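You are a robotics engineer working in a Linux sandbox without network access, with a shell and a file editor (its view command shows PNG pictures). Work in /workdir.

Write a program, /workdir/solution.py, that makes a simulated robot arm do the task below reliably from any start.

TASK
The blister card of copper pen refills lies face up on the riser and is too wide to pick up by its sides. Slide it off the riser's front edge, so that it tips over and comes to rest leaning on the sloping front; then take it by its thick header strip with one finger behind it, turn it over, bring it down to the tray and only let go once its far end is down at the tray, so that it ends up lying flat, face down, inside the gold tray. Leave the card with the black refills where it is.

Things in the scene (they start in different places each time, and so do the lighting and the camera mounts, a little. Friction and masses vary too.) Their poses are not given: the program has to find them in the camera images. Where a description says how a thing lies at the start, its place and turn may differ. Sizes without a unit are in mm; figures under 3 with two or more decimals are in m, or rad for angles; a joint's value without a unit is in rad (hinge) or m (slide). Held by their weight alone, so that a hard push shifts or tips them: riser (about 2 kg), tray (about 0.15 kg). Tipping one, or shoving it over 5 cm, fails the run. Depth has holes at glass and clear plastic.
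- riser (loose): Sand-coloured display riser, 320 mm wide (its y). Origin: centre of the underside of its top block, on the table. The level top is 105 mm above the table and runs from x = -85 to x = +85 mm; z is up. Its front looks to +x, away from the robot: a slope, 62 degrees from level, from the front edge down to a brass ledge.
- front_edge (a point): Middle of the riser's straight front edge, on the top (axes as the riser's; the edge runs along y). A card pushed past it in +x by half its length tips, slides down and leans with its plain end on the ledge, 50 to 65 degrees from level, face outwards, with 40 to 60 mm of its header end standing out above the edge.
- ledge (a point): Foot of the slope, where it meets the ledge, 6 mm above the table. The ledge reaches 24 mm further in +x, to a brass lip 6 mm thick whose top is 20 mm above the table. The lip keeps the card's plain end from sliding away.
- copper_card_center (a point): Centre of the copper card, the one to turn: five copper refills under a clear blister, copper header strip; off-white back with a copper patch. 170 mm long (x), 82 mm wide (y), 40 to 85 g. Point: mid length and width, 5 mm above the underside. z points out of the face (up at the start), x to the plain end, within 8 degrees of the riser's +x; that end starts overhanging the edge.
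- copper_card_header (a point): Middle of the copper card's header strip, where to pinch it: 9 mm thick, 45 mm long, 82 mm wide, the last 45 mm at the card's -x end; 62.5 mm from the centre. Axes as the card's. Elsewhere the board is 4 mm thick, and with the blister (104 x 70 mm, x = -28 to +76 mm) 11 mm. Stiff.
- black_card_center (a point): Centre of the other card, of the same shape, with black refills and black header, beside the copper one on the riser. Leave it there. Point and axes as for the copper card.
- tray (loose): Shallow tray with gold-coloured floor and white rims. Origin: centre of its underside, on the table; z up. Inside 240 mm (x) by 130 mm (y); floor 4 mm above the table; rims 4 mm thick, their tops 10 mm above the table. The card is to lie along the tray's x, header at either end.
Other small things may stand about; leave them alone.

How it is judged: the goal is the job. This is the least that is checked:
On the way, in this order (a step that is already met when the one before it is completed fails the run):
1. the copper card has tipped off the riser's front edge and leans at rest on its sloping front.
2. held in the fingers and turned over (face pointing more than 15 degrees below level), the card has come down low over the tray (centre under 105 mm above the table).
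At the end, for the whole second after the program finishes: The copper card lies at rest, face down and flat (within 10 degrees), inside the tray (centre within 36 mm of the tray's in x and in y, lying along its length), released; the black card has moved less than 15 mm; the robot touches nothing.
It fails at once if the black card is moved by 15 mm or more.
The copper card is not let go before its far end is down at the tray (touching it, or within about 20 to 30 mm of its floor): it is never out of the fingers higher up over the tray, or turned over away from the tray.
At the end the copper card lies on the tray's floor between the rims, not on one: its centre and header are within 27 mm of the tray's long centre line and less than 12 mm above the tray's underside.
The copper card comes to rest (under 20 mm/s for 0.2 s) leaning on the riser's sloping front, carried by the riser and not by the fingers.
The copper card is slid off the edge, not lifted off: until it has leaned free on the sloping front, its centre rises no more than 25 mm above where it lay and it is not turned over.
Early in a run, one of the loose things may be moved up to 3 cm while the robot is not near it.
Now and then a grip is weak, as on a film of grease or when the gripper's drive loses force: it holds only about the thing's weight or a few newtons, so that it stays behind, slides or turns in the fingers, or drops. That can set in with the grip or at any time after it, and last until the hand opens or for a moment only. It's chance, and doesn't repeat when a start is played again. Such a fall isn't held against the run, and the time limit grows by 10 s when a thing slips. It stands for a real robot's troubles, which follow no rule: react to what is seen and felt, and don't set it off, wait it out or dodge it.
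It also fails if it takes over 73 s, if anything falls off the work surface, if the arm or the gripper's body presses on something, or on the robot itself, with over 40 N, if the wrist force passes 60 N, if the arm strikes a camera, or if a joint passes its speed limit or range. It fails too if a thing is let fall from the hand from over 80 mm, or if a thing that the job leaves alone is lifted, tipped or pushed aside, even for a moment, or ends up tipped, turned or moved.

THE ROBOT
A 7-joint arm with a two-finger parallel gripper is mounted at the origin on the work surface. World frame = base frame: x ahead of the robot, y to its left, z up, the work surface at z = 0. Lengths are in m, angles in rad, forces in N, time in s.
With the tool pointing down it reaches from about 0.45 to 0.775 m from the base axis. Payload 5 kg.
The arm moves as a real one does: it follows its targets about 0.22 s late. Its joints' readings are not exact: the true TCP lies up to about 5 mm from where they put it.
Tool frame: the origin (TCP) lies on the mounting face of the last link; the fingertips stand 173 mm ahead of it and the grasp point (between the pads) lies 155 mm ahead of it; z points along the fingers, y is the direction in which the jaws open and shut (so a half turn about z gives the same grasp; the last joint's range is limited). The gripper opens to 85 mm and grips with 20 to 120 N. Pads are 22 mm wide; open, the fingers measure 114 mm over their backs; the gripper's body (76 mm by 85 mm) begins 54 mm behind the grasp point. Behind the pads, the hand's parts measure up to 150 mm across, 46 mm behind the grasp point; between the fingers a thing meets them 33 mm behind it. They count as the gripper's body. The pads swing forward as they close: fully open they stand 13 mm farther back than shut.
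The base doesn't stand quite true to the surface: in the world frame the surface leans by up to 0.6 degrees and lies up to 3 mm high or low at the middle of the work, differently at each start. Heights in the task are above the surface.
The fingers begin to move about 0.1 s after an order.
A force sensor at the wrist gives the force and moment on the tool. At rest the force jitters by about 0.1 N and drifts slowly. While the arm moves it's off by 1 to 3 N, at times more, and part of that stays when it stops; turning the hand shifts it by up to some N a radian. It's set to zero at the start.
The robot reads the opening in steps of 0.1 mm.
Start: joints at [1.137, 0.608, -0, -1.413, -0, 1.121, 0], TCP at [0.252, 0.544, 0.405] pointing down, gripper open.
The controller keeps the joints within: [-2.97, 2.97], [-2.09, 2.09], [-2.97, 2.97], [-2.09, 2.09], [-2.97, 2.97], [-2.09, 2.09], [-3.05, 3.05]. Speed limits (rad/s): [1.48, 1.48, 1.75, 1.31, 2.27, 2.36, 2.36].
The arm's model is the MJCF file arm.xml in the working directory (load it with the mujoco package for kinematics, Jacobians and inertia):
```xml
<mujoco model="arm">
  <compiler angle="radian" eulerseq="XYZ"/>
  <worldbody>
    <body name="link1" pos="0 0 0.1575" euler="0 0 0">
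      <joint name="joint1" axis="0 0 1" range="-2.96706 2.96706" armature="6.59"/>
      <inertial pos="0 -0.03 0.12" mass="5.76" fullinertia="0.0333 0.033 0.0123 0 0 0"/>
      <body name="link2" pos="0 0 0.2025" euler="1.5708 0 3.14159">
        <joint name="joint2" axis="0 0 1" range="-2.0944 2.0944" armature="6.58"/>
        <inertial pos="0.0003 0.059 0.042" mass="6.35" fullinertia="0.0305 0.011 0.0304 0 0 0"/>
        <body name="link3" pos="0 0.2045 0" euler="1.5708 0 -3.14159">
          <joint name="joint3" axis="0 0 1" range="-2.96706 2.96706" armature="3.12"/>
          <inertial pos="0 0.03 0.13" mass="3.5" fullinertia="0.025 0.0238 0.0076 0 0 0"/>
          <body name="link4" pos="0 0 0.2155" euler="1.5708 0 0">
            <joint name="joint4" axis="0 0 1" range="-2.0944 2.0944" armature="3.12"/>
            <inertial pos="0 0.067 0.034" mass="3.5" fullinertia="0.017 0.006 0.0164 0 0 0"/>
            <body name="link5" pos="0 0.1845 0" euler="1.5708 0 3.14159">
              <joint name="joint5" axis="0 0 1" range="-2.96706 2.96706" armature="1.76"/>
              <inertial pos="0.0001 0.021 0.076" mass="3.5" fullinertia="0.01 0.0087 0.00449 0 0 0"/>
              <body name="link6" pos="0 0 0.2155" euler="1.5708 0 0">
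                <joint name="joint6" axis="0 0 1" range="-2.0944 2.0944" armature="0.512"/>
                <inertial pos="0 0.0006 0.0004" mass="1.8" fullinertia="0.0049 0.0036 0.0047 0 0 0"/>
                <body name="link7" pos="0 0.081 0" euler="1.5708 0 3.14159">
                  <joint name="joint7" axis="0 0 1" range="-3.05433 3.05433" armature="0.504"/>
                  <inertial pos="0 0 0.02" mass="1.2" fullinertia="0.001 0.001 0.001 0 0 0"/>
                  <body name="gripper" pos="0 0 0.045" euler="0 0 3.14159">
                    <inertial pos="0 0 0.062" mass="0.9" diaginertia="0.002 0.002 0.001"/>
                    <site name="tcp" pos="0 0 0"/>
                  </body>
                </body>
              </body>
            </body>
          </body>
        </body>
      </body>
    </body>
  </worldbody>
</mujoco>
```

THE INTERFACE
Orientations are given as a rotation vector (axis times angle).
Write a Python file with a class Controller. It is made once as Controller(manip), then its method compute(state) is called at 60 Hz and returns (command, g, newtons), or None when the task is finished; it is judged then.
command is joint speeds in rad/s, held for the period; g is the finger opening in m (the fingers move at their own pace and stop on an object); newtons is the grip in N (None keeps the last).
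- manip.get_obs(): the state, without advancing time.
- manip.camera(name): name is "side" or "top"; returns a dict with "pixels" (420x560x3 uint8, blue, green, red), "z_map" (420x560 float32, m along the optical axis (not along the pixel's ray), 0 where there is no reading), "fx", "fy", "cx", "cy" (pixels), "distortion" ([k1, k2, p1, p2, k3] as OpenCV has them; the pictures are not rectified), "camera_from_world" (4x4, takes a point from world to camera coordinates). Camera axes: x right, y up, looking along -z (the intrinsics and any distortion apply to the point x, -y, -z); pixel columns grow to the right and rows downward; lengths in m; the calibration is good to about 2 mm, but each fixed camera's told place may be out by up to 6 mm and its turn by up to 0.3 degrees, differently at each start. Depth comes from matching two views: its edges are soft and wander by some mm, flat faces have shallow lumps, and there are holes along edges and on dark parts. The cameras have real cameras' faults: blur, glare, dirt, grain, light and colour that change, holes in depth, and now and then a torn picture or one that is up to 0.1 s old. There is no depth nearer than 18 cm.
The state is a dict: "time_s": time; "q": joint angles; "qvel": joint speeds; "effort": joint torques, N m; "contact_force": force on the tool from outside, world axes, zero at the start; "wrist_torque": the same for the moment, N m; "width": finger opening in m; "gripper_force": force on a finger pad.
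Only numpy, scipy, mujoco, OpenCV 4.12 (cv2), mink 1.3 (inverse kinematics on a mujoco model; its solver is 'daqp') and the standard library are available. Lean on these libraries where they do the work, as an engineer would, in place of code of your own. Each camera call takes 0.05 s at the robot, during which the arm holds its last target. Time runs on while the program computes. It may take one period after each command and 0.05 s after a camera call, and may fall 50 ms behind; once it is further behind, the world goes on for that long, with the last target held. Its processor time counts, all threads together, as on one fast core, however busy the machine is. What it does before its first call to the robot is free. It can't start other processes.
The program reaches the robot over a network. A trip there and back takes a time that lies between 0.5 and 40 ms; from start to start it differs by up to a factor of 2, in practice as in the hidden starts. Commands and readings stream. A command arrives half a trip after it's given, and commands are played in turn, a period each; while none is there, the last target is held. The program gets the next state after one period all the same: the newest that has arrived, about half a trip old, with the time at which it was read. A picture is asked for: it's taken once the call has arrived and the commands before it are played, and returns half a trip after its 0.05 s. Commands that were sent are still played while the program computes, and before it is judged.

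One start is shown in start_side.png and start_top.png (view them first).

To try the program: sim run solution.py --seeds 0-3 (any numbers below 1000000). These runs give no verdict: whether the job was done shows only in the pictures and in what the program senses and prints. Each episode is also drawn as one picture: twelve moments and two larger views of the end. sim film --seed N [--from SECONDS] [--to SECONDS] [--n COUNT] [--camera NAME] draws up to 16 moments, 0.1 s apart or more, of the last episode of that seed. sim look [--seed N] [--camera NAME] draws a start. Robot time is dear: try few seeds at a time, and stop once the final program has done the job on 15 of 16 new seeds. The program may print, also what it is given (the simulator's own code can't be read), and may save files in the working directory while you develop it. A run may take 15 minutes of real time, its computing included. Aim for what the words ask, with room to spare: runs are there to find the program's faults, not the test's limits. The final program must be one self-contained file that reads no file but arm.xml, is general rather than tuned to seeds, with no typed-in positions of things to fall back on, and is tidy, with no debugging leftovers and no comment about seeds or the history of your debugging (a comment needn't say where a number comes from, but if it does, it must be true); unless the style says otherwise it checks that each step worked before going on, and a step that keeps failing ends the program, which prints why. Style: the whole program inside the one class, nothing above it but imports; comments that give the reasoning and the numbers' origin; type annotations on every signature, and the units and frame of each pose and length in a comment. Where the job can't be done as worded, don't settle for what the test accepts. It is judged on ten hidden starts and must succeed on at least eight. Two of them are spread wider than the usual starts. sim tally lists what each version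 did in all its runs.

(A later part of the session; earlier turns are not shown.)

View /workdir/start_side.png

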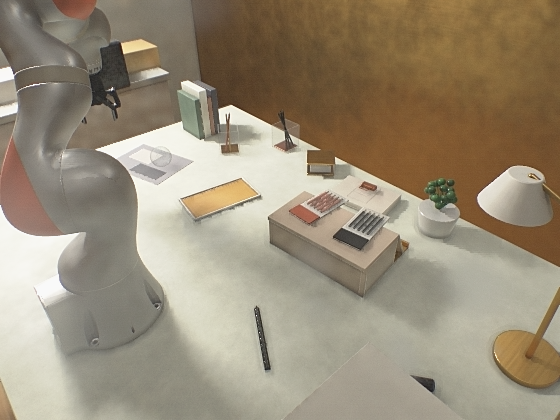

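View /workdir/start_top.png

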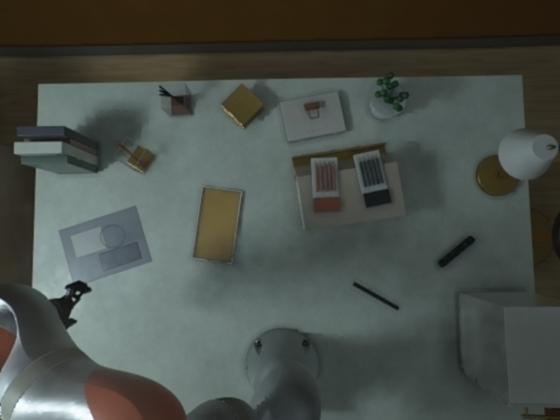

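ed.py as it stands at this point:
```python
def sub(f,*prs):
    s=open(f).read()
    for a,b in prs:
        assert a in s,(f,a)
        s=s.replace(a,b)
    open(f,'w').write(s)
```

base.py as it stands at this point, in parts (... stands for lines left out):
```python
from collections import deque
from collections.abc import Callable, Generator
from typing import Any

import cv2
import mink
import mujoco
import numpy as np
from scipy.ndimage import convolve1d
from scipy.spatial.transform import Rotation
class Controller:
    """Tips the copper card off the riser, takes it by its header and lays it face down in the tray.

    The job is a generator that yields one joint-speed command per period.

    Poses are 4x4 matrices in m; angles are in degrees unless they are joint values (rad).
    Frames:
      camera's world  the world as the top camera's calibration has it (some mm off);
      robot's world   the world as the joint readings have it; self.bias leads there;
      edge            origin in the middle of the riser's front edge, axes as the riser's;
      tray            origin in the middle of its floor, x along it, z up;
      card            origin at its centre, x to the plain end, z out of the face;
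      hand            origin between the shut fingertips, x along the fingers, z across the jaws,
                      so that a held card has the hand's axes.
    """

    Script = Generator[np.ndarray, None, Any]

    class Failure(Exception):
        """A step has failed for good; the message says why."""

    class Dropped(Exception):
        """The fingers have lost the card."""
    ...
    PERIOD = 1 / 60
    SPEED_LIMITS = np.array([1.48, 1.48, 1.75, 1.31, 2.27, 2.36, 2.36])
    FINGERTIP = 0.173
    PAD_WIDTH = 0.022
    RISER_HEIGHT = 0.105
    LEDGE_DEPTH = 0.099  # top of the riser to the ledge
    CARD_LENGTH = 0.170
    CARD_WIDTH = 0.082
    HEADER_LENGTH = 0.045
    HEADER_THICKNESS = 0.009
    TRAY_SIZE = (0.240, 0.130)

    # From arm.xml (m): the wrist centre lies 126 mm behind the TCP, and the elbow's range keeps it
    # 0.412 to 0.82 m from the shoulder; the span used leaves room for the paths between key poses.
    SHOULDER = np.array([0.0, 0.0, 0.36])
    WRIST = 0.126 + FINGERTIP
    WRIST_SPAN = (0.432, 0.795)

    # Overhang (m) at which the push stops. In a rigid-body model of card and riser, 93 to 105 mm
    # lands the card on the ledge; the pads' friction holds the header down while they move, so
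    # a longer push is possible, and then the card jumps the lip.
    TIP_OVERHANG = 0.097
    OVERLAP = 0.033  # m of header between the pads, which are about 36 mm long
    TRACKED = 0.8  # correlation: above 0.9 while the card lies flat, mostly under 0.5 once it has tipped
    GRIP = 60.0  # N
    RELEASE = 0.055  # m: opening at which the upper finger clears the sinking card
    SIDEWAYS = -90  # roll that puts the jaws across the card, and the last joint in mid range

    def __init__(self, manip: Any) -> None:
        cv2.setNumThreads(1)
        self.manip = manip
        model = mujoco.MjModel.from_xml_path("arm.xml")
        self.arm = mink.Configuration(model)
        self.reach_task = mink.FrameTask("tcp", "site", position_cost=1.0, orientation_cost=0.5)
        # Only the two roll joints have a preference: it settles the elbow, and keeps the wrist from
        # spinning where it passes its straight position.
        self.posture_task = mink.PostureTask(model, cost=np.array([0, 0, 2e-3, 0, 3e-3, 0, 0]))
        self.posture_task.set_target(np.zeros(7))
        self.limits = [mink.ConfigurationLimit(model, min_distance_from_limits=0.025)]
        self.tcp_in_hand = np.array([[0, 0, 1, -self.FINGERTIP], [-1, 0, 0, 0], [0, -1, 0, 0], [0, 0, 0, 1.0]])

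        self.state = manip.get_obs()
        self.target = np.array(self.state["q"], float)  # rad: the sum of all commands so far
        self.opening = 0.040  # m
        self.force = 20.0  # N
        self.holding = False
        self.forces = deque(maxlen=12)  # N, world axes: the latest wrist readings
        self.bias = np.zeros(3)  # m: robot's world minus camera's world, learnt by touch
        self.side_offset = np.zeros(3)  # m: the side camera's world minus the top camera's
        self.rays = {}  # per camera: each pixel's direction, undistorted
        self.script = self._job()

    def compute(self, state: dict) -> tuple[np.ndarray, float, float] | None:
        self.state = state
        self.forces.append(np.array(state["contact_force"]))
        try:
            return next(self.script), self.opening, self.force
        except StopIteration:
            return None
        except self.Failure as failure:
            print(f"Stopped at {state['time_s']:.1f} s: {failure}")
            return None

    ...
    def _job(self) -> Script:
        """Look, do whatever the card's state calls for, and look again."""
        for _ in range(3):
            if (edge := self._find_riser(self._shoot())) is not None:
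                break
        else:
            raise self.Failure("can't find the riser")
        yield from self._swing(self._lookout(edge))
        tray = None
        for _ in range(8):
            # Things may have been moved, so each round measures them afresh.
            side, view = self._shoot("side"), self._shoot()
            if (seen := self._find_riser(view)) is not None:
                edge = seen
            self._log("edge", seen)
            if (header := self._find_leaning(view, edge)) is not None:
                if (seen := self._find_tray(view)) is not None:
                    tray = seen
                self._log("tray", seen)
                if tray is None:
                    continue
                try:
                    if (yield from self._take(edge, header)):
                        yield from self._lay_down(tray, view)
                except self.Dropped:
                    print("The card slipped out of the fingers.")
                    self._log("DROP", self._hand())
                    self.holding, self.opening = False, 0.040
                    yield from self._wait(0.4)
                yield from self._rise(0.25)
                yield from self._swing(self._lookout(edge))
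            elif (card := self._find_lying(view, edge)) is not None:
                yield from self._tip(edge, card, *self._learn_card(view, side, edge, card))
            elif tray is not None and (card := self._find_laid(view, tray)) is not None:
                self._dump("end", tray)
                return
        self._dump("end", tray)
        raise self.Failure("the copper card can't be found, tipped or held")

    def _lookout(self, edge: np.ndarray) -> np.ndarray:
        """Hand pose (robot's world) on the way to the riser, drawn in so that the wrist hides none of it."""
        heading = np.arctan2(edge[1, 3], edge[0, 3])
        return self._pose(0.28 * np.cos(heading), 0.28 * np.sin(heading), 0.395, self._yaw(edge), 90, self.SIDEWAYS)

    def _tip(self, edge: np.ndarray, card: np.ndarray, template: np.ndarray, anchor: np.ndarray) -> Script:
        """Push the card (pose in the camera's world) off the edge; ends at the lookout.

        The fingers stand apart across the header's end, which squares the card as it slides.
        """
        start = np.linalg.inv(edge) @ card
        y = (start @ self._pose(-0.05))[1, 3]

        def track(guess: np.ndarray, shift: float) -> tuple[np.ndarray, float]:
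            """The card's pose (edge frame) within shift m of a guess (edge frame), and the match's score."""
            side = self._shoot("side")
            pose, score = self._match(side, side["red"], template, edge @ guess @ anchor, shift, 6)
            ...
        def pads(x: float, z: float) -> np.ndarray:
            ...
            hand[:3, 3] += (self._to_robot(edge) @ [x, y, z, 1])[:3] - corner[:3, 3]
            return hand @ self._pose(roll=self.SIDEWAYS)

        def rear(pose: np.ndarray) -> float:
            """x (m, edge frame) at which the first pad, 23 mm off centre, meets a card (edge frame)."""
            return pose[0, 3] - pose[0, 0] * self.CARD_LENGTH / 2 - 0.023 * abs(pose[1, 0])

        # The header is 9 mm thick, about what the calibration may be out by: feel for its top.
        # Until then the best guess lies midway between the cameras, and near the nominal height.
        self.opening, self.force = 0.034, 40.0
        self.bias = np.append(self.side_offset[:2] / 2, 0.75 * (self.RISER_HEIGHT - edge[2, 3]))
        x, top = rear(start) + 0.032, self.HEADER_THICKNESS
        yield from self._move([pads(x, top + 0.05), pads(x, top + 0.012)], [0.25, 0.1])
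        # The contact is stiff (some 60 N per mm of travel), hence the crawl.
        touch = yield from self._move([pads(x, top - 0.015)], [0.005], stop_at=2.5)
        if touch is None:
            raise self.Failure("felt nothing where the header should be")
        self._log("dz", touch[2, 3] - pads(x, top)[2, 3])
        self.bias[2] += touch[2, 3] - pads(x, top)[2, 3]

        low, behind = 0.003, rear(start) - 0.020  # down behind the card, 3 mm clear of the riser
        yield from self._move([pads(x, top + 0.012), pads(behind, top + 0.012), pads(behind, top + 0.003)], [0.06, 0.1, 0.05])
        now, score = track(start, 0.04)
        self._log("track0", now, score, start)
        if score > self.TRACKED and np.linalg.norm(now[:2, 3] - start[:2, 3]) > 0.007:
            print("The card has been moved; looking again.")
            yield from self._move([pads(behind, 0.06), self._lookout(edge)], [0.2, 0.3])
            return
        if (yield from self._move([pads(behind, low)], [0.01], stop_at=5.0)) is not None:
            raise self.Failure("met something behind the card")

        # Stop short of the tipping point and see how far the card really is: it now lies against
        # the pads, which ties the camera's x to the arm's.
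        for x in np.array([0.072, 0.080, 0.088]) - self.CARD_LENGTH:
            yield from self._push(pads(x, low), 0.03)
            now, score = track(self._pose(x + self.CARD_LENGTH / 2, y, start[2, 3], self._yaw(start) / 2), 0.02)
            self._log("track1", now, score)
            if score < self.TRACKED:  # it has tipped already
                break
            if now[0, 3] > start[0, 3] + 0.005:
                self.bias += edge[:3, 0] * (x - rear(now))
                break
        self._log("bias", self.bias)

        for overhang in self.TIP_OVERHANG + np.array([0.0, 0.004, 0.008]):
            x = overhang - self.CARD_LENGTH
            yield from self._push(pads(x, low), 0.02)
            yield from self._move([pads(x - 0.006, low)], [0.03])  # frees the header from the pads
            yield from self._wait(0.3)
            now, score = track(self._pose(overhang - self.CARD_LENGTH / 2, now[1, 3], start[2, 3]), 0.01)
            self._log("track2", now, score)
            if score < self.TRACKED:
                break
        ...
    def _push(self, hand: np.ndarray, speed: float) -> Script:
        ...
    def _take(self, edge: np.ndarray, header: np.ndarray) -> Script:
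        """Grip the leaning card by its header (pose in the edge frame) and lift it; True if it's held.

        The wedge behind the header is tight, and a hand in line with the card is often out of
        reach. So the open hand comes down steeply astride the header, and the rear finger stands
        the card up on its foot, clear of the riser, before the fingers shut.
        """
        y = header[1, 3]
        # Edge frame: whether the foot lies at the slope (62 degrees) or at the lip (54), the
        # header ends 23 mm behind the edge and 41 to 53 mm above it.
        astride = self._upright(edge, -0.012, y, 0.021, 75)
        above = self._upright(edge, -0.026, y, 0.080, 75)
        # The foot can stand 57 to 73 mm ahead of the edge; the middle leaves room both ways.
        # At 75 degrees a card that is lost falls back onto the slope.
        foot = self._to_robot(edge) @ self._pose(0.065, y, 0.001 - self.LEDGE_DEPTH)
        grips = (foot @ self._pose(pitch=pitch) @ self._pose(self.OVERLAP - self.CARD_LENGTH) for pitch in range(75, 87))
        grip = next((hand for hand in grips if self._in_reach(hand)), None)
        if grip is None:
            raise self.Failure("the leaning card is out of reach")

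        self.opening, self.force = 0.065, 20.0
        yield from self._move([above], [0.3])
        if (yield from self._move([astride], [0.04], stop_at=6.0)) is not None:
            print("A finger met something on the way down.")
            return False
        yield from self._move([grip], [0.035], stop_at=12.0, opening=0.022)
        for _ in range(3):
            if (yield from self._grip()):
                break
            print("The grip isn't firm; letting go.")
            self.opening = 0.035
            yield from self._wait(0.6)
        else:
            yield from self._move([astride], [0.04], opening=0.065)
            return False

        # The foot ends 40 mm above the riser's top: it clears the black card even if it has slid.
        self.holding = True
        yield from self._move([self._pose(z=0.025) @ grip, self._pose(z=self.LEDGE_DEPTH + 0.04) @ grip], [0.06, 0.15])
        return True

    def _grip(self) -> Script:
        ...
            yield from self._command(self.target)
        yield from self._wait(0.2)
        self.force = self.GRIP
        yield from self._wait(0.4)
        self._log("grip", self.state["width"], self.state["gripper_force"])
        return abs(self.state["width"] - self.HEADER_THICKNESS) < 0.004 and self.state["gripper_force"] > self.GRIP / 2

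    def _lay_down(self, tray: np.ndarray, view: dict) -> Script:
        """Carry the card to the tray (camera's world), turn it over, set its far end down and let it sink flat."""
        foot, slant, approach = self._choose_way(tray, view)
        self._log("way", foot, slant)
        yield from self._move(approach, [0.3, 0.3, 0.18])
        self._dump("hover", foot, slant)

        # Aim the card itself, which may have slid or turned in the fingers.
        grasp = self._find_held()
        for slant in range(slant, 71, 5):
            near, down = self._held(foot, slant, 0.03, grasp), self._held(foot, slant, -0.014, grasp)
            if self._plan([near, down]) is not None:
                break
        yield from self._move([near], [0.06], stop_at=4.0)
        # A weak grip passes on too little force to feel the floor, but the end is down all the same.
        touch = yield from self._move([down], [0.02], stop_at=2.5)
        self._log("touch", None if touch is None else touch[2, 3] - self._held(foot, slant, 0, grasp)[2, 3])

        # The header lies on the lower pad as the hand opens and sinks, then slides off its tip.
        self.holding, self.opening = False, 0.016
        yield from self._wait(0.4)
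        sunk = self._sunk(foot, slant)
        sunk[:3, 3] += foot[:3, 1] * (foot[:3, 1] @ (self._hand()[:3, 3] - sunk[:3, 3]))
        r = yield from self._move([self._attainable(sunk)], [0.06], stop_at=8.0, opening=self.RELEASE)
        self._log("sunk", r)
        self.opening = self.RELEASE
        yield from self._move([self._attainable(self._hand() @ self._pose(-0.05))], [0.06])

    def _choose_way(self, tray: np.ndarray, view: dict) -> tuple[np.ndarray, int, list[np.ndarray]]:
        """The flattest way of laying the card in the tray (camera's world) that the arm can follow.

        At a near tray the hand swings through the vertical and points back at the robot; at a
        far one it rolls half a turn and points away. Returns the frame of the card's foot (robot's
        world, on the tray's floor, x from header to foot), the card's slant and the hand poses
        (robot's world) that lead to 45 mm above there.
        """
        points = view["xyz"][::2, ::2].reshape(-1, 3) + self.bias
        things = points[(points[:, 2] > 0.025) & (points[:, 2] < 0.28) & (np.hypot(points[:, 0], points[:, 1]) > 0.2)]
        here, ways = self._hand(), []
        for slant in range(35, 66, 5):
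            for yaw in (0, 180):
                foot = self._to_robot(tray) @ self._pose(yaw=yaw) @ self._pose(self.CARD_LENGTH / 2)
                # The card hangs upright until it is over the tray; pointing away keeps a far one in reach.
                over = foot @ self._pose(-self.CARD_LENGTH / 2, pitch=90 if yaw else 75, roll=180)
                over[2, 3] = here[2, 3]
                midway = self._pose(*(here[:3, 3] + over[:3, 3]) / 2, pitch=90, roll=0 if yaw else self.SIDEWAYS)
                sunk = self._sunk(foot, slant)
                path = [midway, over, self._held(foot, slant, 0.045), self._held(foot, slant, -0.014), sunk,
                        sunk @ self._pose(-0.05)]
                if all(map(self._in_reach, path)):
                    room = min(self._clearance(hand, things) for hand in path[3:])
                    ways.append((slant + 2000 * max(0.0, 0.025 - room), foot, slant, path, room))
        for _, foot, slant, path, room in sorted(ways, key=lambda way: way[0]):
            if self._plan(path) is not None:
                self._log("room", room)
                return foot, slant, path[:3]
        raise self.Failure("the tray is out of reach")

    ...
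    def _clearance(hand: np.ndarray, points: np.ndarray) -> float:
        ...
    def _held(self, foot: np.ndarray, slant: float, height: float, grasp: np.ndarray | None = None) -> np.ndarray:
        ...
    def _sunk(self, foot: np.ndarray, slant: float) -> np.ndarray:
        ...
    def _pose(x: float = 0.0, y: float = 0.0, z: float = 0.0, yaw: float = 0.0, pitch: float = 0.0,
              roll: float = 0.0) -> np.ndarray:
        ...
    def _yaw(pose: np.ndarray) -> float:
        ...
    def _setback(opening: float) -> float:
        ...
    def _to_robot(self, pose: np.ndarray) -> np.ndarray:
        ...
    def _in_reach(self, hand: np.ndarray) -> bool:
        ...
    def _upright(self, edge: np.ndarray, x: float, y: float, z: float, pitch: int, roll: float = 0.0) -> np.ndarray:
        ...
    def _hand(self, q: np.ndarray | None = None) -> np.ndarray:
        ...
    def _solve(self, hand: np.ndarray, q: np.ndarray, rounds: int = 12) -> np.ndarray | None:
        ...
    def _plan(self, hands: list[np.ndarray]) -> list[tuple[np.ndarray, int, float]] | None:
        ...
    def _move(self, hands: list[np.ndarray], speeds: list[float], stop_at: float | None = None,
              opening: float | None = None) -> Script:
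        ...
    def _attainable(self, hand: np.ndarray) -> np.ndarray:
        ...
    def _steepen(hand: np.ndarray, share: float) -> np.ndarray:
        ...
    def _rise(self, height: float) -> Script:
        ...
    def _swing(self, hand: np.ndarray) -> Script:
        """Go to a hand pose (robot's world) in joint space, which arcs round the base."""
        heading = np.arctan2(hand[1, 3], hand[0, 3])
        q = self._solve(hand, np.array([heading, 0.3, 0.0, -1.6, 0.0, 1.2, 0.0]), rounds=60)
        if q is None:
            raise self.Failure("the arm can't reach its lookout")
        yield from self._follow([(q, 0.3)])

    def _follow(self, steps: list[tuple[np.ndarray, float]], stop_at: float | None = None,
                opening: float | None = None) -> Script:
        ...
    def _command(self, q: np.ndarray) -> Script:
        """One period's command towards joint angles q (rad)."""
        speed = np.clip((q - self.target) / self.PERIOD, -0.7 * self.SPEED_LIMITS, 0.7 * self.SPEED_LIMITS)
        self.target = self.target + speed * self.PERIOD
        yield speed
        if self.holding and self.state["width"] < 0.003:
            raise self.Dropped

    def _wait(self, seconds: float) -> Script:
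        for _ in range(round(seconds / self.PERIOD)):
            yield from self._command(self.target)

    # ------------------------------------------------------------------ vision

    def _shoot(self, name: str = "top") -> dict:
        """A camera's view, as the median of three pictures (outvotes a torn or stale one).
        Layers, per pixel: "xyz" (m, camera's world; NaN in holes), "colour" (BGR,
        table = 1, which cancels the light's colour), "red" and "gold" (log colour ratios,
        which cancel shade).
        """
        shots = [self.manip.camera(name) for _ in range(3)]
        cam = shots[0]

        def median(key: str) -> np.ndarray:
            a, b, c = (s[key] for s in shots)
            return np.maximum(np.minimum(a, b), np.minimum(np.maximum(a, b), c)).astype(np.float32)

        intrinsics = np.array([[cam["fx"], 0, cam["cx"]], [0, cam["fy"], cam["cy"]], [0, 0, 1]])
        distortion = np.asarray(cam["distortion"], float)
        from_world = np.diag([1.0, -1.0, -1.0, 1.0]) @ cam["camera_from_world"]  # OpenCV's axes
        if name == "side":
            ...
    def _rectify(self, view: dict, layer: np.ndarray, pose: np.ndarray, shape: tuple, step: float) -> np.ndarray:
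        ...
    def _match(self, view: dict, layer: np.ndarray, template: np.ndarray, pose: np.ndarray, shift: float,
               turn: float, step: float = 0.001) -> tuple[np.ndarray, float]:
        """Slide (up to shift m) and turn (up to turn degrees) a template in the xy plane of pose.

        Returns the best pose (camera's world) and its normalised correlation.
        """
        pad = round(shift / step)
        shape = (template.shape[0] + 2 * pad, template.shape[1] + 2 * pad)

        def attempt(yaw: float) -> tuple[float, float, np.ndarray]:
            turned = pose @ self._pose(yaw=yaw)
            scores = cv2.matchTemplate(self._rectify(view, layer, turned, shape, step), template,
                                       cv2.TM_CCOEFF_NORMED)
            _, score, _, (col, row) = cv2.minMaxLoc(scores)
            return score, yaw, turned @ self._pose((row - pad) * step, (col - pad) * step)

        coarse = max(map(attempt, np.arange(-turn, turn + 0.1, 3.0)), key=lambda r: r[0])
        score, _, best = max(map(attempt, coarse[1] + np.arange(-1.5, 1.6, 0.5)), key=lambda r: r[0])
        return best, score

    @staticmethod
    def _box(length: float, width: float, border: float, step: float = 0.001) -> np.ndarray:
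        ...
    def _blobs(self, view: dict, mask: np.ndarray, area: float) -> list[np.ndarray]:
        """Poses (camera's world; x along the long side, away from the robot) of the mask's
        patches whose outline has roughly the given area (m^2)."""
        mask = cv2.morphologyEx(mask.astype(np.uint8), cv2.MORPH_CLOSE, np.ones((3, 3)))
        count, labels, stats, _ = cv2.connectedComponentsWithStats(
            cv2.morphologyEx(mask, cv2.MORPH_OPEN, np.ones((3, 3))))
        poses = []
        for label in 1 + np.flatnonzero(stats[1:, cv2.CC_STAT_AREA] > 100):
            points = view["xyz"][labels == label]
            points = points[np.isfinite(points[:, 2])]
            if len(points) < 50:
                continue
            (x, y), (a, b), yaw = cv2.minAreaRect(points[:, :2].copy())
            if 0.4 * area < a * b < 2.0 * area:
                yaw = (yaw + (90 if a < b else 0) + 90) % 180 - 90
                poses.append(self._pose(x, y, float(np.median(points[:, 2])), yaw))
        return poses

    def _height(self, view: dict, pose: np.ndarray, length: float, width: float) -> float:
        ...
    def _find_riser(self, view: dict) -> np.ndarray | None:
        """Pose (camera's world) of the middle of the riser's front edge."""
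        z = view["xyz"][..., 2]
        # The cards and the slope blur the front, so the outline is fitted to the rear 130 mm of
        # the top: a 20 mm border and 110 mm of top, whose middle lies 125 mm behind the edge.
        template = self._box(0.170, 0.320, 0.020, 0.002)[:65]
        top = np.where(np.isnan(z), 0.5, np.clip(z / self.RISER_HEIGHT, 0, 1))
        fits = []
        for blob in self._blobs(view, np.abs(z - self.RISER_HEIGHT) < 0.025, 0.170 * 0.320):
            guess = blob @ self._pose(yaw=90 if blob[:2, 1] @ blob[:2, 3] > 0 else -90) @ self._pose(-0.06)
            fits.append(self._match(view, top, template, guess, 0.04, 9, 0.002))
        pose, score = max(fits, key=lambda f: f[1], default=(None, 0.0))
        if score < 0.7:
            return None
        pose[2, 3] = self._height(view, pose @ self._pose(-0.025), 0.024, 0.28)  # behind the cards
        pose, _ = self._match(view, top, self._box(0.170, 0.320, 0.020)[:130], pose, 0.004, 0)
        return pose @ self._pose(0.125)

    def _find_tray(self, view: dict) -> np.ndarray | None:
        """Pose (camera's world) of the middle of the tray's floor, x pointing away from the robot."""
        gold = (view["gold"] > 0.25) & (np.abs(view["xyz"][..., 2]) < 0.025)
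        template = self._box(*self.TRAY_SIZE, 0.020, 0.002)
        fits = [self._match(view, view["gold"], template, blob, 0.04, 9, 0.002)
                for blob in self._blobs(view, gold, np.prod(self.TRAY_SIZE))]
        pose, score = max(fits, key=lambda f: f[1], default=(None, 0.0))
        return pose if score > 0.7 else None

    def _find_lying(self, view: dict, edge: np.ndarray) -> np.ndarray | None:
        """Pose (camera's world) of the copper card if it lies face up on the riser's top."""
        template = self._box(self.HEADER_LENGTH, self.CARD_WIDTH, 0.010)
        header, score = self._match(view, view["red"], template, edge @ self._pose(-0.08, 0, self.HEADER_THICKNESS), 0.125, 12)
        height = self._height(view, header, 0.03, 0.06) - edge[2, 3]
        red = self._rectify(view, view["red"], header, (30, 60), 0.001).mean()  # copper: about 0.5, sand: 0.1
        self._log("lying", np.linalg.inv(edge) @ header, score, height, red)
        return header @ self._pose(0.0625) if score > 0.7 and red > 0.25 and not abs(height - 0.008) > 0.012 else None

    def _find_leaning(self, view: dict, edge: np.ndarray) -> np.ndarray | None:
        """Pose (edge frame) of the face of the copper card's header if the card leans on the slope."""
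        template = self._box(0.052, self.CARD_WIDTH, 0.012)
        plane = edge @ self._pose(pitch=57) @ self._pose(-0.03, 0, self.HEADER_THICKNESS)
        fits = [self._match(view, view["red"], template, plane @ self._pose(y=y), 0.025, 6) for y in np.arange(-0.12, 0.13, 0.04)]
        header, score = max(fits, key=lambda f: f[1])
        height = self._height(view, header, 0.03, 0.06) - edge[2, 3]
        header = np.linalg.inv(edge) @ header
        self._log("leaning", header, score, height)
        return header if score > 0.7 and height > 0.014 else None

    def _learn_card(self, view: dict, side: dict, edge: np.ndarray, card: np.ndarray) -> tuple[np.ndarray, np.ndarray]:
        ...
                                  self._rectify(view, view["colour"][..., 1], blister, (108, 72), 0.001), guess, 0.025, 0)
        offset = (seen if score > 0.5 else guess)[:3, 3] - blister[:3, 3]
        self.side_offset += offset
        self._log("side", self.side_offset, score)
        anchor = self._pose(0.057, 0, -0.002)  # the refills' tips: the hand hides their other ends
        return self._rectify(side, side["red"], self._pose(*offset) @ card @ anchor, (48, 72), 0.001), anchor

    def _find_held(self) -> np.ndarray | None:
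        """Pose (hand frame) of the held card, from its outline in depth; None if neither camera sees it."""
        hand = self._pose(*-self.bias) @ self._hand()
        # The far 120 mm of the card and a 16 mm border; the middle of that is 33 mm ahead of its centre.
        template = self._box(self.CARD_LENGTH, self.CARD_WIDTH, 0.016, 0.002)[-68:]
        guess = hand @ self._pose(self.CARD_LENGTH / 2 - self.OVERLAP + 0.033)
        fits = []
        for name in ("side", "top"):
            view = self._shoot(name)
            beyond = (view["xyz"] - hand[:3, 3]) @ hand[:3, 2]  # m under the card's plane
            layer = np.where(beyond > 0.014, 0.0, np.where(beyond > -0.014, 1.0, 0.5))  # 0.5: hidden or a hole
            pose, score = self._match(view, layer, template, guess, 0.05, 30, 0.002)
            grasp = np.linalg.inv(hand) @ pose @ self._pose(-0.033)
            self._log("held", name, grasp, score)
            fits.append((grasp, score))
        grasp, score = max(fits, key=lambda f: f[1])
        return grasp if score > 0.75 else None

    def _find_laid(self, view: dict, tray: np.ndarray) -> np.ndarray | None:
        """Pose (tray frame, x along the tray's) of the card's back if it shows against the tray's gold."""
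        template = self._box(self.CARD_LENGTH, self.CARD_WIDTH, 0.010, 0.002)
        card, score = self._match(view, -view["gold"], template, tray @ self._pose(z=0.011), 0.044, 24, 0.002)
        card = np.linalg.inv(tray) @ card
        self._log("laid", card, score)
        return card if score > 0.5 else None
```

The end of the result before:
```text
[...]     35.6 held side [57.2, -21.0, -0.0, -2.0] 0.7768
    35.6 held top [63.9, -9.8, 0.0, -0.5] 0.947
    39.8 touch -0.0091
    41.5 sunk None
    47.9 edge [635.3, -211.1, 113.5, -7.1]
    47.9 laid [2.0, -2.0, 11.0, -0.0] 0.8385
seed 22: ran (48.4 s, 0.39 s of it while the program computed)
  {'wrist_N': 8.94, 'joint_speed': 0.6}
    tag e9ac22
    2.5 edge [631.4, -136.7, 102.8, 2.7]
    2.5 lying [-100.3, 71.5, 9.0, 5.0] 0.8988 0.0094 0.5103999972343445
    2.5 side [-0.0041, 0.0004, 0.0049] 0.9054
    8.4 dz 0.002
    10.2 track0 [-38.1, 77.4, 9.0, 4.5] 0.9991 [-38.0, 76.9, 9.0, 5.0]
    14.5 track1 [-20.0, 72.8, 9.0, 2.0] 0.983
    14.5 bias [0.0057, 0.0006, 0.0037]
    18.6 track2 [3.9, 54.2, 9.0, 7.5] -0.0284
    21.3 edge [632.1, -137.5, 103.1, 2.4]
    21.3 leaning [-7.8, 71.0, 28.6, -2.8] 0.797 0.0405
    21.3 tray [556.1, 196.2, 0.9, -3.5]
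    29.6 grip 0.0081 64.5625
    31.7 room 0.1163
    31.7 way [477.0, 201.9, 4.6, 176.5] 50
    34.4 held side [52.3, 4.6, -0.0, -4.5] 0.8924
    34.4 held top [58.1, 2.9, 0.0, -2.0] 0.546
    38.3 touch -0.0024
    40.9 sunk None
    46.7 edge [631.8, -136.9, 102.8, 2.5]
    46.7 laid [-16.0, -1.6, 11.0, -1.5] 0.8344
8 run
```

```bash
cd /workdir; python - <<'E'
from ed import sub
sub('head.txt',
("from typing import Any\n","from operator import itemgetter\nfrom typing import Any\n"),
("""      camera's world  the world as the top camera's calibration has it (some mm off);
      robot's world   the world as the joint readings have it; self.bias leads there;
      edge            origin in the middle of the riser's front edge, axes as the riser's;
      tray            origin in the middle of its floor, x along it, z up;
""","""      camera's world  the world as the top camera's calibration has it (some mm off);
      robot's world   the world as the joint readings have it; self.bias leads there;
      edge            origin in the middle of the riser's front edge, axes as the riser's;
      tray            origin in the middle of its floor, x along it, z up;
      foot            origin where the card's plain end is to meet the tray's floor, z up,
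                      x from the header's place to the plain end's;
"""),
("""so that a held card has the hand's axes.
""","""so that a held card has the hand's axes.
    Arguments named edge and tray are those frames' poses in the camera's world; foot and hand are
    poses in the robot's world.
"""),
("""    # Overhang (m) at which the push stops. In a rigid-body model of card and riser, 93 to 105 mm
    # lands the card on the ledge; the pads' friction holds the header down while they move, so
    # a longer push is possible, and then the card jumps the lip.""",
"""    # Overhang (m) at which the push stops. In a rigid-body model of card and riser, 93 to 105 mm
    # lands the card on the ledge. The pads' friction holds the header down while they push, so
    # the card doesn't tip by itself at 85 mm, and from about 110 mm it jumps the lip."""),
("    OVERLAP = 0.033  # m of header between the pads, which are about 36 mm long","    OVERLAP = 0.033  # m of header between the pads, whose middle is 18 mm from their tips"),
("    GRIP = 60.0  # N\n","    GRIP = 60.0  # N: mid range, ample for a stiff card of under 1 N\n"),
("    TRAY_SIZE = (0.240, 0.130)\n","    TRAY_SIZE = (0.240, 0.130)\n    TIME_LIMIT = 73.0\n"),
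("        self.tcp_in_hand =","        # Of the two ways round, this one keeps the last joint in range through the half roll at a far tray.\n        self.tcp_in_hand ="),
("        self.holding = False\n","        self.holding = False\n        self.overhang = self.TIP_OVERHANG  # m: aim of the next tipping push\n"),
("        self.state = state\n","        \"\"\"One period's joint speeds (rad/s), opening (m) and grip (N); None when the job is over.\"\"\"\n        self.state = state\n"),
("self.opening = 0.040  # m","self.opening = 0.034  # m"))

j=open('job.txt').read()
a=j.index("        tray = None\n");b=j.index("    def _lookout")
j=j[:a]+'''        tray = None
        for _ in range(8):
            # Things may have been moved, so each round measures them afresh.
            side, view = self._shoot("side"), self._shoot()
            if (seen := self._find_riser(view)) is not None:
                edge = seen
            self._log("edge", seen)
            if (header := self._find_leaning(view, edge)) is not None:
                if (seen := self._find_tray(view)) is not None:
                    tray = seen
                self._log("tray", seen)
                if tray is not None:
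                    yield from self._transfer(edge, header, tray, view)
                    # Getting to the lookout takes up to 5 s; so late, that could only spoil a job well done.
                    if self.TIME_LIMIT - 7 < self.state["time_s"] < self.TIME_LIMIT and self.released:
                        print("The card is laid down, but there's no time left to look at it.")
                        return
                    yield from self._swing(self._lookout(edge))
            elif (card := self._find_lying(view, edge)) is not None:
                yield from self._tip(edge, card, *self._learn_card(view, side, edge, card))
            elif tray is not None and (card := self._find_laid(view, tray)) is not None:
                self._dump("end", tray)
                # Between the rims the card has 24 mm of room each way sideways and 35 mm lengthways.
                if abs(card[1, 3]) + 0.0625 * abs(card[1, 0]) > 0.027 or abs(card[0, 3]) > 0.036:
                    raise self.Failure("the card lies face down, but on the tray's rim")
                print("The card lies face down in the tray.")
                return
        self._dump("end", tray)
        if header is not None:
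            raise self.Failure("can't find the tray" if tray is None else "can't keep hold of the card")
        if card is not None:
            raise self.Failure("the card won't tip")
        raise self.Failure("the copper card is neither on the riser nor face down in the tray")

    def _transfer(self, edge: np.ndarray, header: np.ndarray, tray: np.ndarray, view: dict) -> Script:
        """One try at taking the leaning card (header: pose in the edge frame) to the tray; ends with the hand raised."""
        self.released = False
        try:
            if (yield from self._take(edge, header)):
                yield from self._lay_down(tray, view)
                self.released = True
        except self.Dropped:
            print("The card slipped out of the fingers.")
            self._log("DROP", self._hand())
            self.holding, self.opening = False, self.RELEASE
            yield from self._wait(0.4)
        yield from self._rise(0.25)

'''+j[b:]
a=j.index("        for _ in range(3):\n            if (yield from self._grip");b=j.index("    def _lay_down")
j=j[:a]+'''        # Lifted, the foot is 40 mm above the riser's top: it clears the black card even if it has slid.
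        free, lifted = self._pose(z=0.025) @ grip, self._pose(z=self.LEDGE_DEPTH + 0.04) @ grip
        for _ in range(3):
            yield from self._grip()
            if self._firm():
                self.holding = True
                yield from self._move([free, lifted], [0.06, 0.15])
                if self._firm():
                    return True
                yield from self._move([self._pose(z=0.04) @ grip], [0.15])
                yield from self._move([grip], [0.025], stop_at=4.0)
            print("The grip isn't firm; standing the card on the ledge and taking it anew.")
            self.holding, self.opening = False, 0.035
            yield from self._wait(0.6)
            yield from self._move([grip], [0.035], stop_at=12.0)
        yield from self._move([astride], [0.04], opening=0.065)
        return False

    def _grip(self) -> Script:
        """Shut slowly and softly, so that the card can settle between the pads, then hard."""
        self.force = 20.0
        for opening in np.linspace(self.opening, 0.0, 40):
            self.opening = float(opening)
            yield from self._command(self.target)
        yield from self._wait(0.2)
        self.force = self.GRIP
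        yield from self._wait(0.4)
        self._log("grip", self.state["width"], self.state["gripper_force"])

    def _firm(self) -> bool:
        """Whether the pads press on something as thick as the header with at least half the force asked for."""
        return abs(self.state["width"] - self.HEADER_THICKNESS) < 0.003 and self.state["gripper_force"] > self.GRIP / 2

'''+j[b:]
open('job.txt','w').write(j)
sub('job.txt',
("        tray = None\n","        tray = card = None\n"),
("""                    yield from self._transfer(edge, header, tray, view)
""","""                    laid = yield from self._transfer(edge, header, tray, view)
"""),
("if self.TIME_LIMIT - 7 < self.state[\"time_s\"] < self.TIME_LIMIT and self.released:","if laid and self.state[\"time_s\"] > self.TIME_LIMIT - 7:"),
("""to the tray; ends with the hand raised.\"\"\"
        self.released = False
""","""to the tray.

        Ends with the hand raised; True if the card was let go in the tray.
        \"\"\"
        laid = False
"""),
("                self.released = True\n","                laid = True\n"),
("        yield from self._rise(0.25)\n","        yield from self._rise(0.25)\n        return laid\n"),
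("""        self.bias = np.append(self.side_offset[:2] / 2, 0.75 * (self.RISER_HEIGHT - edge[2, 3]))
""","""        if not self.bias.any():
            self.bias = np.append(self.side_offset[:2] / 2, 0.75 * (self.RISER_HEIGHT - edge[2, 3]))
"""),
("""        for overhang in self.TIP_OVERHANG + np.array([0.0, 0.004, 0.008]):
            x = overhang - self.CARD_LENGTH
""","""        for _ in range(3):
            x = self.overhang - self.CARD_LENGTH
            self.overhang += 0.004
"""),
("self._pose(overhang - self.CARD_LENGTH / 2, now","self._pose(x + self.CARD_LENGTH / 2, now"),
("""        The fingers stand apart across the header's end, which squares the card as it slides.
""","""        The fingers stand apart across the header's end, which squares the card as it slides.
        template and anchor are _learn_card's. The lengths below are m in the edge frame.
"""),
("        self.opening, self.force = 0.034, 40.0\n",""),
("        # The header is 9 mm thick, about","        # Pads 17 to 25 mm off centre still both meet the header if the hand is 15 mm to one side.\n        self.opening, self.force = 0.034, 40.0\n\n        # The header is 9 mm thick, about"),
("        r = yield from self._move([self._attainable(sunk)]","        yield from self._move([self._attainable(sunk)]"),
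("        self._log(\"sunk\", r)\n","        self._log(\"sunk\", self.opening)\n"),
("""        self.holding, self.opening = False, 0.016
""","""        # The grip is loosened first, or sinking would press the card into the floor.
        self.holding, self.opening = False, 0.016
"""),
("        sunk[:3, 3] += foot[:3, 1] * (foot[:3, 1] @ (self._hand()[:3, 3] - sunk[:3, 3]))\n","        sunk[:3, 3] += foot[:3, 1] * (foot[:3, 1] @ (self._hand()[:3, 3] - sunk[:3, 3]))  # no sideways drag\n"),
("""        for slant in range(slant, 71, 5):
            near, down = self._held(foot, slant, 0.03, grasp), self._held(foot, slant, -0.014, grasp)
            if self._plan([near, down]) is not None:
                break
""","""        for slant in range(slant, 71, 5):
            near, down = self._held(foot, slant, 0.03, grasp), self._held(foot, slant, -0.014, grasp)
            if self._plan([near, down]) is not None:
                break
        else:
            raise self.Failure("the card sits so askew in the fingers that it can't be set down")
"""),
("""                foot = self._to_robot(tray) @ self._pose(yaw=yaw) @ self._pose(self.CARD_LENGTH / 2)
""","""                # A steep card slips forward as it sinks, like a ladder, so it starts farther back.
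                foot = self._to_robot(tray) @ self._pose(yaw=yaw) @ self._pose(self.CARD_LENGTH / 2 - 0.0006 * (slant - 35))
"""),
("""                    ways.append((slant + 2000 * max(0.0, 0.025 - room), foot, slant, path, room))
        for _, foot, slant, path, room in sorted(ways, key=lambda way: way[0]):""",
"""                    # Each mm that is missing from 25 mm of room weighs as much as 2 degrees of slant.
                    ways.append((slant + 2000 * max(0.0, 0.025 - room), foot, slant, path))
        for _, foot, slant, path in sorted(ways, key=itemgetter(0)):"""),
("                self._log(\"room\", room)\n",""),
("        here, ways = self._hand(), []\n","        here, ways = self._hand(), []\n        # Below 35 degrees the wrist gets near the table; above 65 the card is barely turned over.\n"),
("        points = view[\"xyz\"]","        # What stands on the table, less the robot's base and its hand at the lookout (robot's world).\n        points = view[\"xyz\"]"),
)
s=open('perc2.txt').read()
a=s.index("    def _find_held")
s=s[:a]+'''    def _find_held(self) -> np.ndarray | None:
        """Pose (hand frame) of the turned-over card, from its outline in depth; None if it can't be made out."""
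        hand = self._pose(*-self.bias) @ self._hand()
        # When the hand points back at the robot, the forearm hides the card from above.
        view = self._shoot("top" if hand[:2, 0] @ hand[:2, 3] > 0 else "side")
        beyond = (view["xyz"] - hand[:3, 3]) @ hand[:3, 2]  # m under the card's plane
        layer = np.where(beyond > 0.014, 0.0, np.where(beyond > -0.014, 1.0, 0.5))  # 0.5: hidden, or a hole
        # The far 120 mm of the card and a 16 mm border; the middle of that is 33 mm ahead of its centre.
        template = self._box(self.CARD_LENGTH, self.CARD_WIDTH, 0.016, 0.002)[-68:]
        guess = hand @ self._pose(self.CARD_LENGTH / 2 - self.OVERLAP + 0.033)
        pose, score = self._match(view, layer, template, guess, 0.05, 30, 0.002)
        grasp = np.linalg.inv(hand) @ pose @ self._pose(-0.033)
        # Wherever the card has slid to, the pads (hand frame: 12 mm behind the tips) must be on its header.
        x, y = (np.linalg.inv(grasp) @ [-0.012, 0, 0, 1])[:2]
        self._log("held", grasp, score)
        return grasp if score > 0.6 and -0.105 < x < -0.04 and abs(y) < self.CARD_WIDTH / 2 else None

    def _find_laid(self, view: dict, tray: np.ndarray) -> np.ndarray | None:
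        """Pose (tray frame, x roughly the tray's) of the card if it lies face down on the tray."""
        template = self._box(self.CARD_LENGTH, self.CARD_WIDTH, 0.010, 0.002)
        card, score = self._match(view, -view["gold"], template, tray @ self._pose(z=0.011), 0.044, 24, 0.002)
        # Face up, the copper header would show at one end. The back's copper patch is near the middle.
        ends = max(self._redness(view, card @ self._pose(x)) for x in (-0.066, 0.066))
        middle = max(self._redness(view, card @ self._pose(x)) for x in (-0.02, 0.02))
        self._log("laid", np.linalg.inv(tray) @ card, score, ends, middle)
        return np.linalg.inv(tray) @ card if score > 0.5 and ends < self.COPPER and middle > ends + 0.1 else None

    def _redness(self, view: dict, pose: np.ndarray) -> float:
        """Mean of the red layer over 20 mm by 20 mm round a pose (camera's world)."""
        return float(self._rectify(view, view["red"], pose, (20, 20), 0.001).mean())
'''
open('perc2.txt','w').write(s)
sub('perc2.txt',
("""        red = self._rectify(view, view["red"], header, (30, 60), 0.001).mean()  # copper: about 0.5, sand: 0.1
        self._log("lying", np.linalg.inv(edge) @ header, score, height, red)
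        return header @ self._pose(0.0625) if score > 0.7 and red > 0.25 and not abs(height - 0.008) > 0.012 else None""",
"""        self._log("lying", np.linalg.inv(edge) @ header, score, height, self._redness(view, header))
        # The height rules out the brass ledge; a header that is all depth holes (NaN) passes.
        if score < 0.7 or self._redness(view, header) < self.COPPER or abs(height - self.HEADER_THICKNESS) > 0.012:
            return None
        return header @ self._pose((self.CARD_LENGTH - self.HEADER_LENGTH) / 2)"""),
("        template = self._box(0.052, self.CARD_WIDTH, 0.012)\n","        template = self._box(0.052, self.CARD_WIDTH, 0.012)  # seen this obliquely, blur lengthens the header\n"),
("        return header if score > 0.7 and height > 0.014 else None","        # Leaning, the middle of the header is 25 to 36 mm above the riser's top; lying, 9 mm.\n        return header if score > 0.65 and height > 0.016 else None"),
("key=lambda f: f[1]","key=itemgetter(1)"))
sub('perc.txt',("key=lambda f: f[1]","key=itemgetter(1)"),("key=lambda r: r[0]","key=itemgetter(0)"),
("        def median(key: str) -> np.ndarray:\n","        def median(key: str) -> np.ndarray:\n            \"\"\"Pixel by pixel, the middle one of the three pictures' values.\"\"\"\n"),
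("            turned = pose @","            \"\"\"Score, yaw (degrees) and pose (camera's world) of the best shift at one yaw.\"\"\"\n            turned = pose @"),
("""        gold = (view["gold"] > 0.25)""","""        # The table reads 0 in the gold layer.
        gold = (view["gold"] > 0.25)"""))
sub('head.txt',("    GRIP = 60.0","    COPPER = 0.25  # red layer: the copper header reads 0.4 or more, the riser about 0.1\n    GRIP = 60.0"))
sub('motion.txt',("    def _wait(self, seconds: float) -> Script:\n","    def _wait(self, seconds: float) -> Script:\n        \"\"\"Hold the target.\"\"\"\n"),
("        q = self._solve(hand, np.array([heading, 0.3, 0.0, -1.6, 0.0, 1.2, 0.0]), rounds=60)","        elbow_up = np.array([heading, 0.0, 0.0, -1.8, 0.0, 1.3, 0.0])\n        q = self._solve(hand, elbow_up, rounds=60)"))
E
cat > mk.sh <<'E'
cat head.txt job.txt motion.txt perc.txt perc2.txt > base.py; cat base.py devtail.txt > dev.py
grep -v 'self\._log(\|self\._dump(' base.py > solution.py
E
sh mk.sh
cat > fuzz.py <<'E'
import numpy as np,sys,io,contextlib
from solution import Controller as C
from multiprocessing import Pool
def one(seed):
    r=np.random.default_rng(seed);P=C._pose
    edge=P(r.uniform(.47,.69),r.uniform(-.32,-.05),.105,r.uniform(-15,15));tray=P(r.uniform(.35,.73),r.uniform(.14,.39),.004,r.uniform(-28,28))
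    y=r.choice([-1,1])*r.uniform(.055,.085);cx=r.uniform(-.055,-.025)
    q0=np.array([1.137,.608,0,-1.413,0,1.121,0])
    class M:
        def get_obs(s):return dict(q=q0)
    class F(C):
        st=0;n=0
        def _shoot(s,n='top'):return dict(xyz=np.zeros((4,4,3)),red=0)
        def _find_riser(s,v):return edge
        def _find_tray(s,v):return tray
        def _find_leaning(s,v,e):return P(0,y) if s.st==1 else None
        def _find_lying(s,v,e):return edge@P(cx,y,.009) if s.st==0 else None
        def _learn_card(s,*a):return 0,np.eye(4)
        def _match(s,v,l,t,p,sh,tu):
            s.n+=1
            if s.n==3:s.st=1
            return p,1 if s.n<3 else 0
        def _find_held(s):s.st=2;return P(.052+r.uniform(-5,10)/1e3,r.uniform(-.02,.02),0,r.uniform(-8,8))
        def _find_laid(s,v,t):return np.eye(4)
        def _firm(s):return True
        def _choose_way(s,*a):o=super()._choose_way(*a);s.way=o[1];return o
        def _swing(s,h):
            s.sw=True;yield from super()._swing(h);s.sw=False
    c=F(M());t=0;c.way=0;zmin=9;out=io.StringIO();Q=[]
    with contextlib.redirect_stdout(out):
      while True:
        h=c._hand();fz=20 if(c.st==0 and c.n==0 and h[2,3]<.1125 and not hasattr(c,'tt')) else 0
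        if fz:c.tt=1
        o=c.compute(dict(time_s=t,q=c.target.copy(),contact_force=[0,0,fz],width=.009,gripper_force=60));t+=1/60;Q.append(c.target)
        if getattr(c,'sw',0):zmin=min(zmin,h[2,3])
        if o is None:break
    return seed,round(t,1),c.way,round(zmin,3),np.abs(Q).max(0).round(2),out.getvalue().strip(),edge[:2,3].round(2),round(y,2),tray[:2,3].round(2),round(C._yaw(tray))
R=Pool(4).map(one,range(300))
for x in R:
    if 'Stopped' in x[5]:print(x)
print(max(x[1] for x in R),np.unique([x[2] for x in R],return_counts=True),min(x[3] for x in R),np.max([x[4] for x in R],0))
E
OMP_NUM_THREADS=1 python fuzz.py
```

```text
(3, 17.2, 0, np.float64(0.232), array([1.14, 0.61, 0.08, 2.07, 0.08, 1.39, 0.68]), "Stopped at 17.2 s: the arm can't follow the path", array([ 0.49, -0.26]), np.float64(0.06), array([0.57, 0.16]), -4)
(8, 2.3, 0, np.float64(0.232), array([1.14, 0.61, 0.  , 2.02, 0.  , 1.39, 0.  ]), "Stopped at 2.3 s: the arm can't follow the path", array([ 0.54, -0.05]), np.float64(0.07), array([0.65, 0.36]), -6)
(11, 2.5, 0, np.float64(0.232), array([1.14, 0.61, 0.02, 2.02, 0.  , 1.39, 0.4 ]), "Stopped at 2.5 s: the arm can't follow the path", array([ 0.5 , -0.19]), np.float64(0.06), array([0.36, 0.18]), 24)
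(12, 16.7, 0, np.float64(0.232), array([1.14, 0.61, 0.05, 2.06, 0.03, 1.39, 0.2 ]), "Stopped at 16.6 s: the arm can't follow the path", array([ 0.53, -0.06]), np.float64(0.06), array([0.42, 0.23]), -15)
(29, 2.6, 0, np.float64(0.232), array([1.14, 0.61, 0.01, 2.02, 0.  , 1.39, 0.37]), "Stopped at 2.5 s: the arm can't follow the path", array([ 0.48, -0.18]), np.float64(-0.07), array([0.45, 0.17]), -27)
(32, 2.5, 0, np.float64(0.232), array([1.14, 0.61, 0.01, 2.02, 0.  , 1.39, 0.25]), "Stopped at 2.5 s: the arm can't follow the path", array([ 0.51, -0.17]), np.float64(0.08), array([0.47, 0.31]), 26)
(34, 2.4, 0, np.float64(0.232), array([1.14, 0.61, 0.  , 2.02, 0.  , 1.39, 0.04]), "Stopped at 2.3 s: the arm can't follow the path", array([ 0.47, -0.08]), np.float64(-0.08), array([0.6 , 0.26]), 16)
(36, 2.6, 0, np.float64(0.232), array([1.14, 0.61, 0.03, 2.02, 0.01, 1.39, 0.59]), "Stopped at 2.6 s: the arm can't follow the path", array([ 0.51, -0.21]), np.float64(0.08), array([0.5 , 0.31]), 1)
(53, 2.4, 0, np.float64(0.232), array([1.14, 0.61, 0.01, 2.02, 0.  , 1.39, 0.17]), "Stopped at 2.4 s: the arm can't follow the path", array([ 0.47, -0.13]), np.float64(0.08), array([0.7 , 0.17]), 9)
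(61, 2.4, 0, np.float64(0.232), array([1.14, 0.61, 0.01, 2.02, 0.  , 1.39, 0.29]), "Stopped at 2.4 s: the arm can't follow the path", array([ 0.55, -0.11]), np.float64(0.08), array([0.62, 0.25]), 28)
(65, 2.6, 0, np.float64(0.232), array([1.14, 0.61, 0.01, 2.02, 0.  , 1.39, 0.29]), "Stopped at 2.5 s: the arm can't follow the path", array([ 0.48, -0.18]), np.float64(-0.06), array([0.44, 0.38]), 5)
(71, 2.5, 0, np.float64(0.232), array([1.14, 0.61, 0.02, 2.02, 0.01, 1.39, 0.45]), "Stopped at 2.5 s: the arm can't follow the path", array([ 0.53, -0.18]), np.float64(0.06), array([0.59, 0.19]), -25)
(88, 2.4, 0, np.float64(0.232), array([1.14, 0.61, 0.01, 2.02, 0.  , 1.39, 0.34]), "Stopped at 2.4 s: the arm can't follow the path", array([ 0.52, -0.13]), np.float64(0.06), array([0.61, 0.31]), -21)
(91, 2.3, 0, np.float64(0.232), array([1.14, 0.61, 0.01, 2.02, 0.  , 1.39, 0.3 ]), "Stopped at 2.3 s: the arm can't follow the path", array([ 0.53, -0.07]), np.float64(0.08), array([0.46, 0.35]), 23)
(94, 2.4, 0, np.float64(0.232), array([1.14, 0.61, 0.01, 2.02, 0.  , 1.39, 0.31]), "Stopped at 2.4 s: the arm can't follow the path", array([ 0.52, -0.11]), np.float64(0.08), array([0.37, 0.22]), -13)
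(112, 2.4, 0, np.float64(0.232), array([1.14, 0.61, 0.01, 2.02, 0.  , 1.39, 0.34]), "Stopped at 2.3 s: the arm can't follow the path", array([ 0.5 , -0.09]), np.float64(0.06), array([0.36, 0.16]), 0)
(113, 2.7, 0, np.float64(0.232), array([1.14, 0.61, 0.01, 2.02, 0.  , 1.39, 0.33]), "Stopped at 2.7 s: the arm can't follow the path", array([ 0.49, -0.28]), np.float64(0.06), array([0.58, 0.25]), 28)
(126, 2.3, 0, np.float64(0.232), array([1.14, 0.61, 0.  , 2.02, 0.  , 1.39, 0.09]), "Stopped at 2.3 s: the arm can't follow the path", array([ 0.47, -0.07]), np.float64(0.08), array([0.72, 0.17]), -22)
(127, 2.7, 0, np.float64(0.232), array([1.14, 0.61, 0.02, 2.02, 0.  , 1.39, 0.39]), "Stopped at 2.7 s: the arm can't follow the path", array([ 0.48, -0.26]), np.float64(0.08), array([0.7 , 0.22]), 5)
(132, 2.4, 0, np.float64(0.232), array([1.14, 0.61, 0.01, 2.02, 0.  , 1.39, 0.33]), "Stopped at 2.4 s: the arm can't follow the path", array([ 0.5, -0.1]), np.float64(0.08), array([0.69, 0.35]), 6)
(150, 2.3, 0, np.float64(0.232), array([1.14, 0.61, 0.01, 2.02, 0.  , 1.39, 0.29]), "Stopped at 2.3 s: the arm can't follow the path", array([ 0.47, -0.07]), np.float64(0.06), array([0.48, 0.31]), 13)
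(155, 2.4, 0, np.float64(0.232), array([1.14, 0.61, 0.  , 2.02, 0.  , 1.39, 0.1 ]), "Stopped at 2.3 s: the arm can't follow the path", array([ 0.54, -0.1 ]), np.float64(0.08), array([0.59, 0.2 ]), 13)
(162, 2.7, 0, np.float64(0.232), array([1.14, 0.61, 0.03, 2.02, 0.01, 1.39, 0.55]), "Stopped at 2.7 s: the arm can't follow the path", array([ 0.49, -0.26]), np.float64(0.06), array([0.66, 0.14]), 5)
(164, 2.6, 0, np.float64(0.232), array([1.14, 0.61, 0.01, 2.02, 0.  , 1.39, 0.36]), "Stopped at 2.6 s: the arm can't follow the path", array([ 0.49, -0.22]), np.float64(0.06), array([0.41, 0.18]), 26)
(167, 2.5, 0, np.float64(0.232), array([1.14, 0.61, 0.01, 2.02, 0.  , 1.39, 0.32]), "Stopped at 2.4 s: the arm can't follow the path", array([ 0.5 , -0.14]), np.float64(0.08), array([0.41, 0.34]), -7)
(171, 2.4, 0, np.float64(0.232), array([1.14, 0.61, 0.01, 2.02, 0.  , 1.39, 0.25]), "Stopped at 2.4 s: the arm can't follow the path", array([ 0.49, -0.12]), np.float64(0.07), array([0.45, 0.35]), 3)
(172, 2.3, 0, np.float64(0.232), array([1.14, 0.61, 0.01, 2.02, 0.  , 1.39, 0.18]), "Stopped at 2.3 s: the arm can't follow the path", array([ 0.51, -0.07]), np.float64(-0.07), array([0.47, 0.26]), -7)
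(173, 17.0, 0, np.float64(0.232), array([1.14, 0.61, 0.07, 2.06, 0.04, 1.39, 0.47]), "Stopped at 16.9 s: the arm can't follow the path", array([ 0.49, -0.18]), np.float64(-0.06), array([0.54, 0.22]), 7)
(184, 2.5, 0, np.float64(0.232), array([1.14, 0.61, 0.02, 2.02, 0.01, 1.39, 0.52]), "Stopped at 2.5 s: the arm can't follow the path", array([ 0.47, -0.16]), np.float64(0.07), array([0.62, 0.34]), -15)
(185, 2.5, 0, np.float64(0.232), array([1.14, 0.61, 0.01, 2.02, 0.  , 1.39, 0.25]), "Stopped at 2.5 s: the arm can't follow the path", array([ 0.52, -0.18]), np.float64(0.06), array([0.5 , 0.22]), -18)
(188, 2.4, 0, np.float64(0.232), array([1.14, 0.61, 0.02, 2.02, 0.  , 1.39, 0.42]), "Stopped at 2.4 s: the arm can't follow the path", array([ 0.49, -0.13]), np.float64(0.06), array([0.58, 0.32]), -4)
(195, 2.7, 0, np.float64(0.232), array([1.14, 0.61, 0.04, 2.02, 0.01, 1.39, 0.69]), "Stopped at 2.7 s: the arm can't follow the path", array([ 0.48, -0.3 ]), np.float64(0.07), array([0.46, 0.29]), -18)
(209, 2.5, 0, np.float64(0.232), array([1.14, 0.61, 0.02, 2.02, 0.  , 1.39, 0.39]), "Stopped at 2.5 s: the arm can't follow the path", array([ 0.53, -0.16]), np.float64(0.08), array([0.35, 0.17]), 13)
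(233, 2.5, 0, np.float64(0.232), array([1.14, 0.61, 0.  , 2.02, 0.  , 1.39, 0.12]), "Stopped at 2.5 s: the arm can't follow the path", array([ 0.49, -0.16]), np.float64(-0.07), array([0.52, 0.18]), 13)
(242, 2.4, 0, np.float64(0.232), array([1.14, 0.61, 0.  , 2.02, 0.  , 1.39, 0.13]), "Stopped at 2.3 s: the arm can't follow the path", array([ 0.49, -0.08]), np.float64(-0.07), array([0.4 , 0.32]), -10)
(250, 16.9, 0, np.float64(0.232), array([1.14, 0.61, 0.05, 2.07, 0.03, 1.39, 0.13]), "Stopped at 16.9 s: the arm can't follow the path", array([ 0.51, -0.14]), np.float64(0.07), array([0.44, 0.15]), 18)
(253, 2.5, 0, np.float64(0.232), array([1.14, 0.61, 0.  , 2.02, 0.  , 1.39, 0.06]), "Stopped at 2.5 s: the arm can't follow the path", array([ 0.53, -0.15]), np.float64(0.06), array([0.62, 0.14]), 12)
(279, 2.4, 0, np.float64(0.232), array([1.14, 0.61, 0.  , 2.02, 0.  , 1.39, 0.02]), "Stopped at 2.4 s: the arm can't follow the path", array([ 0.48, -0.09]), np.float64(0.06), array([0.42, 0.19]), -10)
(285, 2.7, 0, np.float64(0.232), array([1.14, 0.61, 0.04, 2.02, 0.01, 1.39, 0.72]), "Stopped at 2.6 s: the arm can't follow the path", array([ 0.48, -0.25]), np.float64(0.08), array([0.37, 0.22]), 23)
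(291, 2.5, 0, np.float64(0.232), array([1.14, 0.61, 0.02, 2.02, 0.01, 1.39, 0.47]), "Stopped at 2.5 s: the arm can't follow the path", array([ 0.51, -0.19]), np.float64(0.06), array([0.37, 0.28]), -25)
(297, 2.7, 0, np.float64(0.232), array([1.14, 0.61, 0.01, 2.02, 0.  , 1.39, 0.36]), "Stopped at 2.7 s: the arm can't follow the path", array([ 0.49, -0.25]), np.float64(0.07), array([0.47, 0.18]), -26)
48.5 (array([ 0, 35, 40, 45, 50, 55]), array([ 41, 177,  27,  26,  21,   8])) 0.232 [2.11 1.49 1.09 2.07 1.05 2.07 2.55]
```

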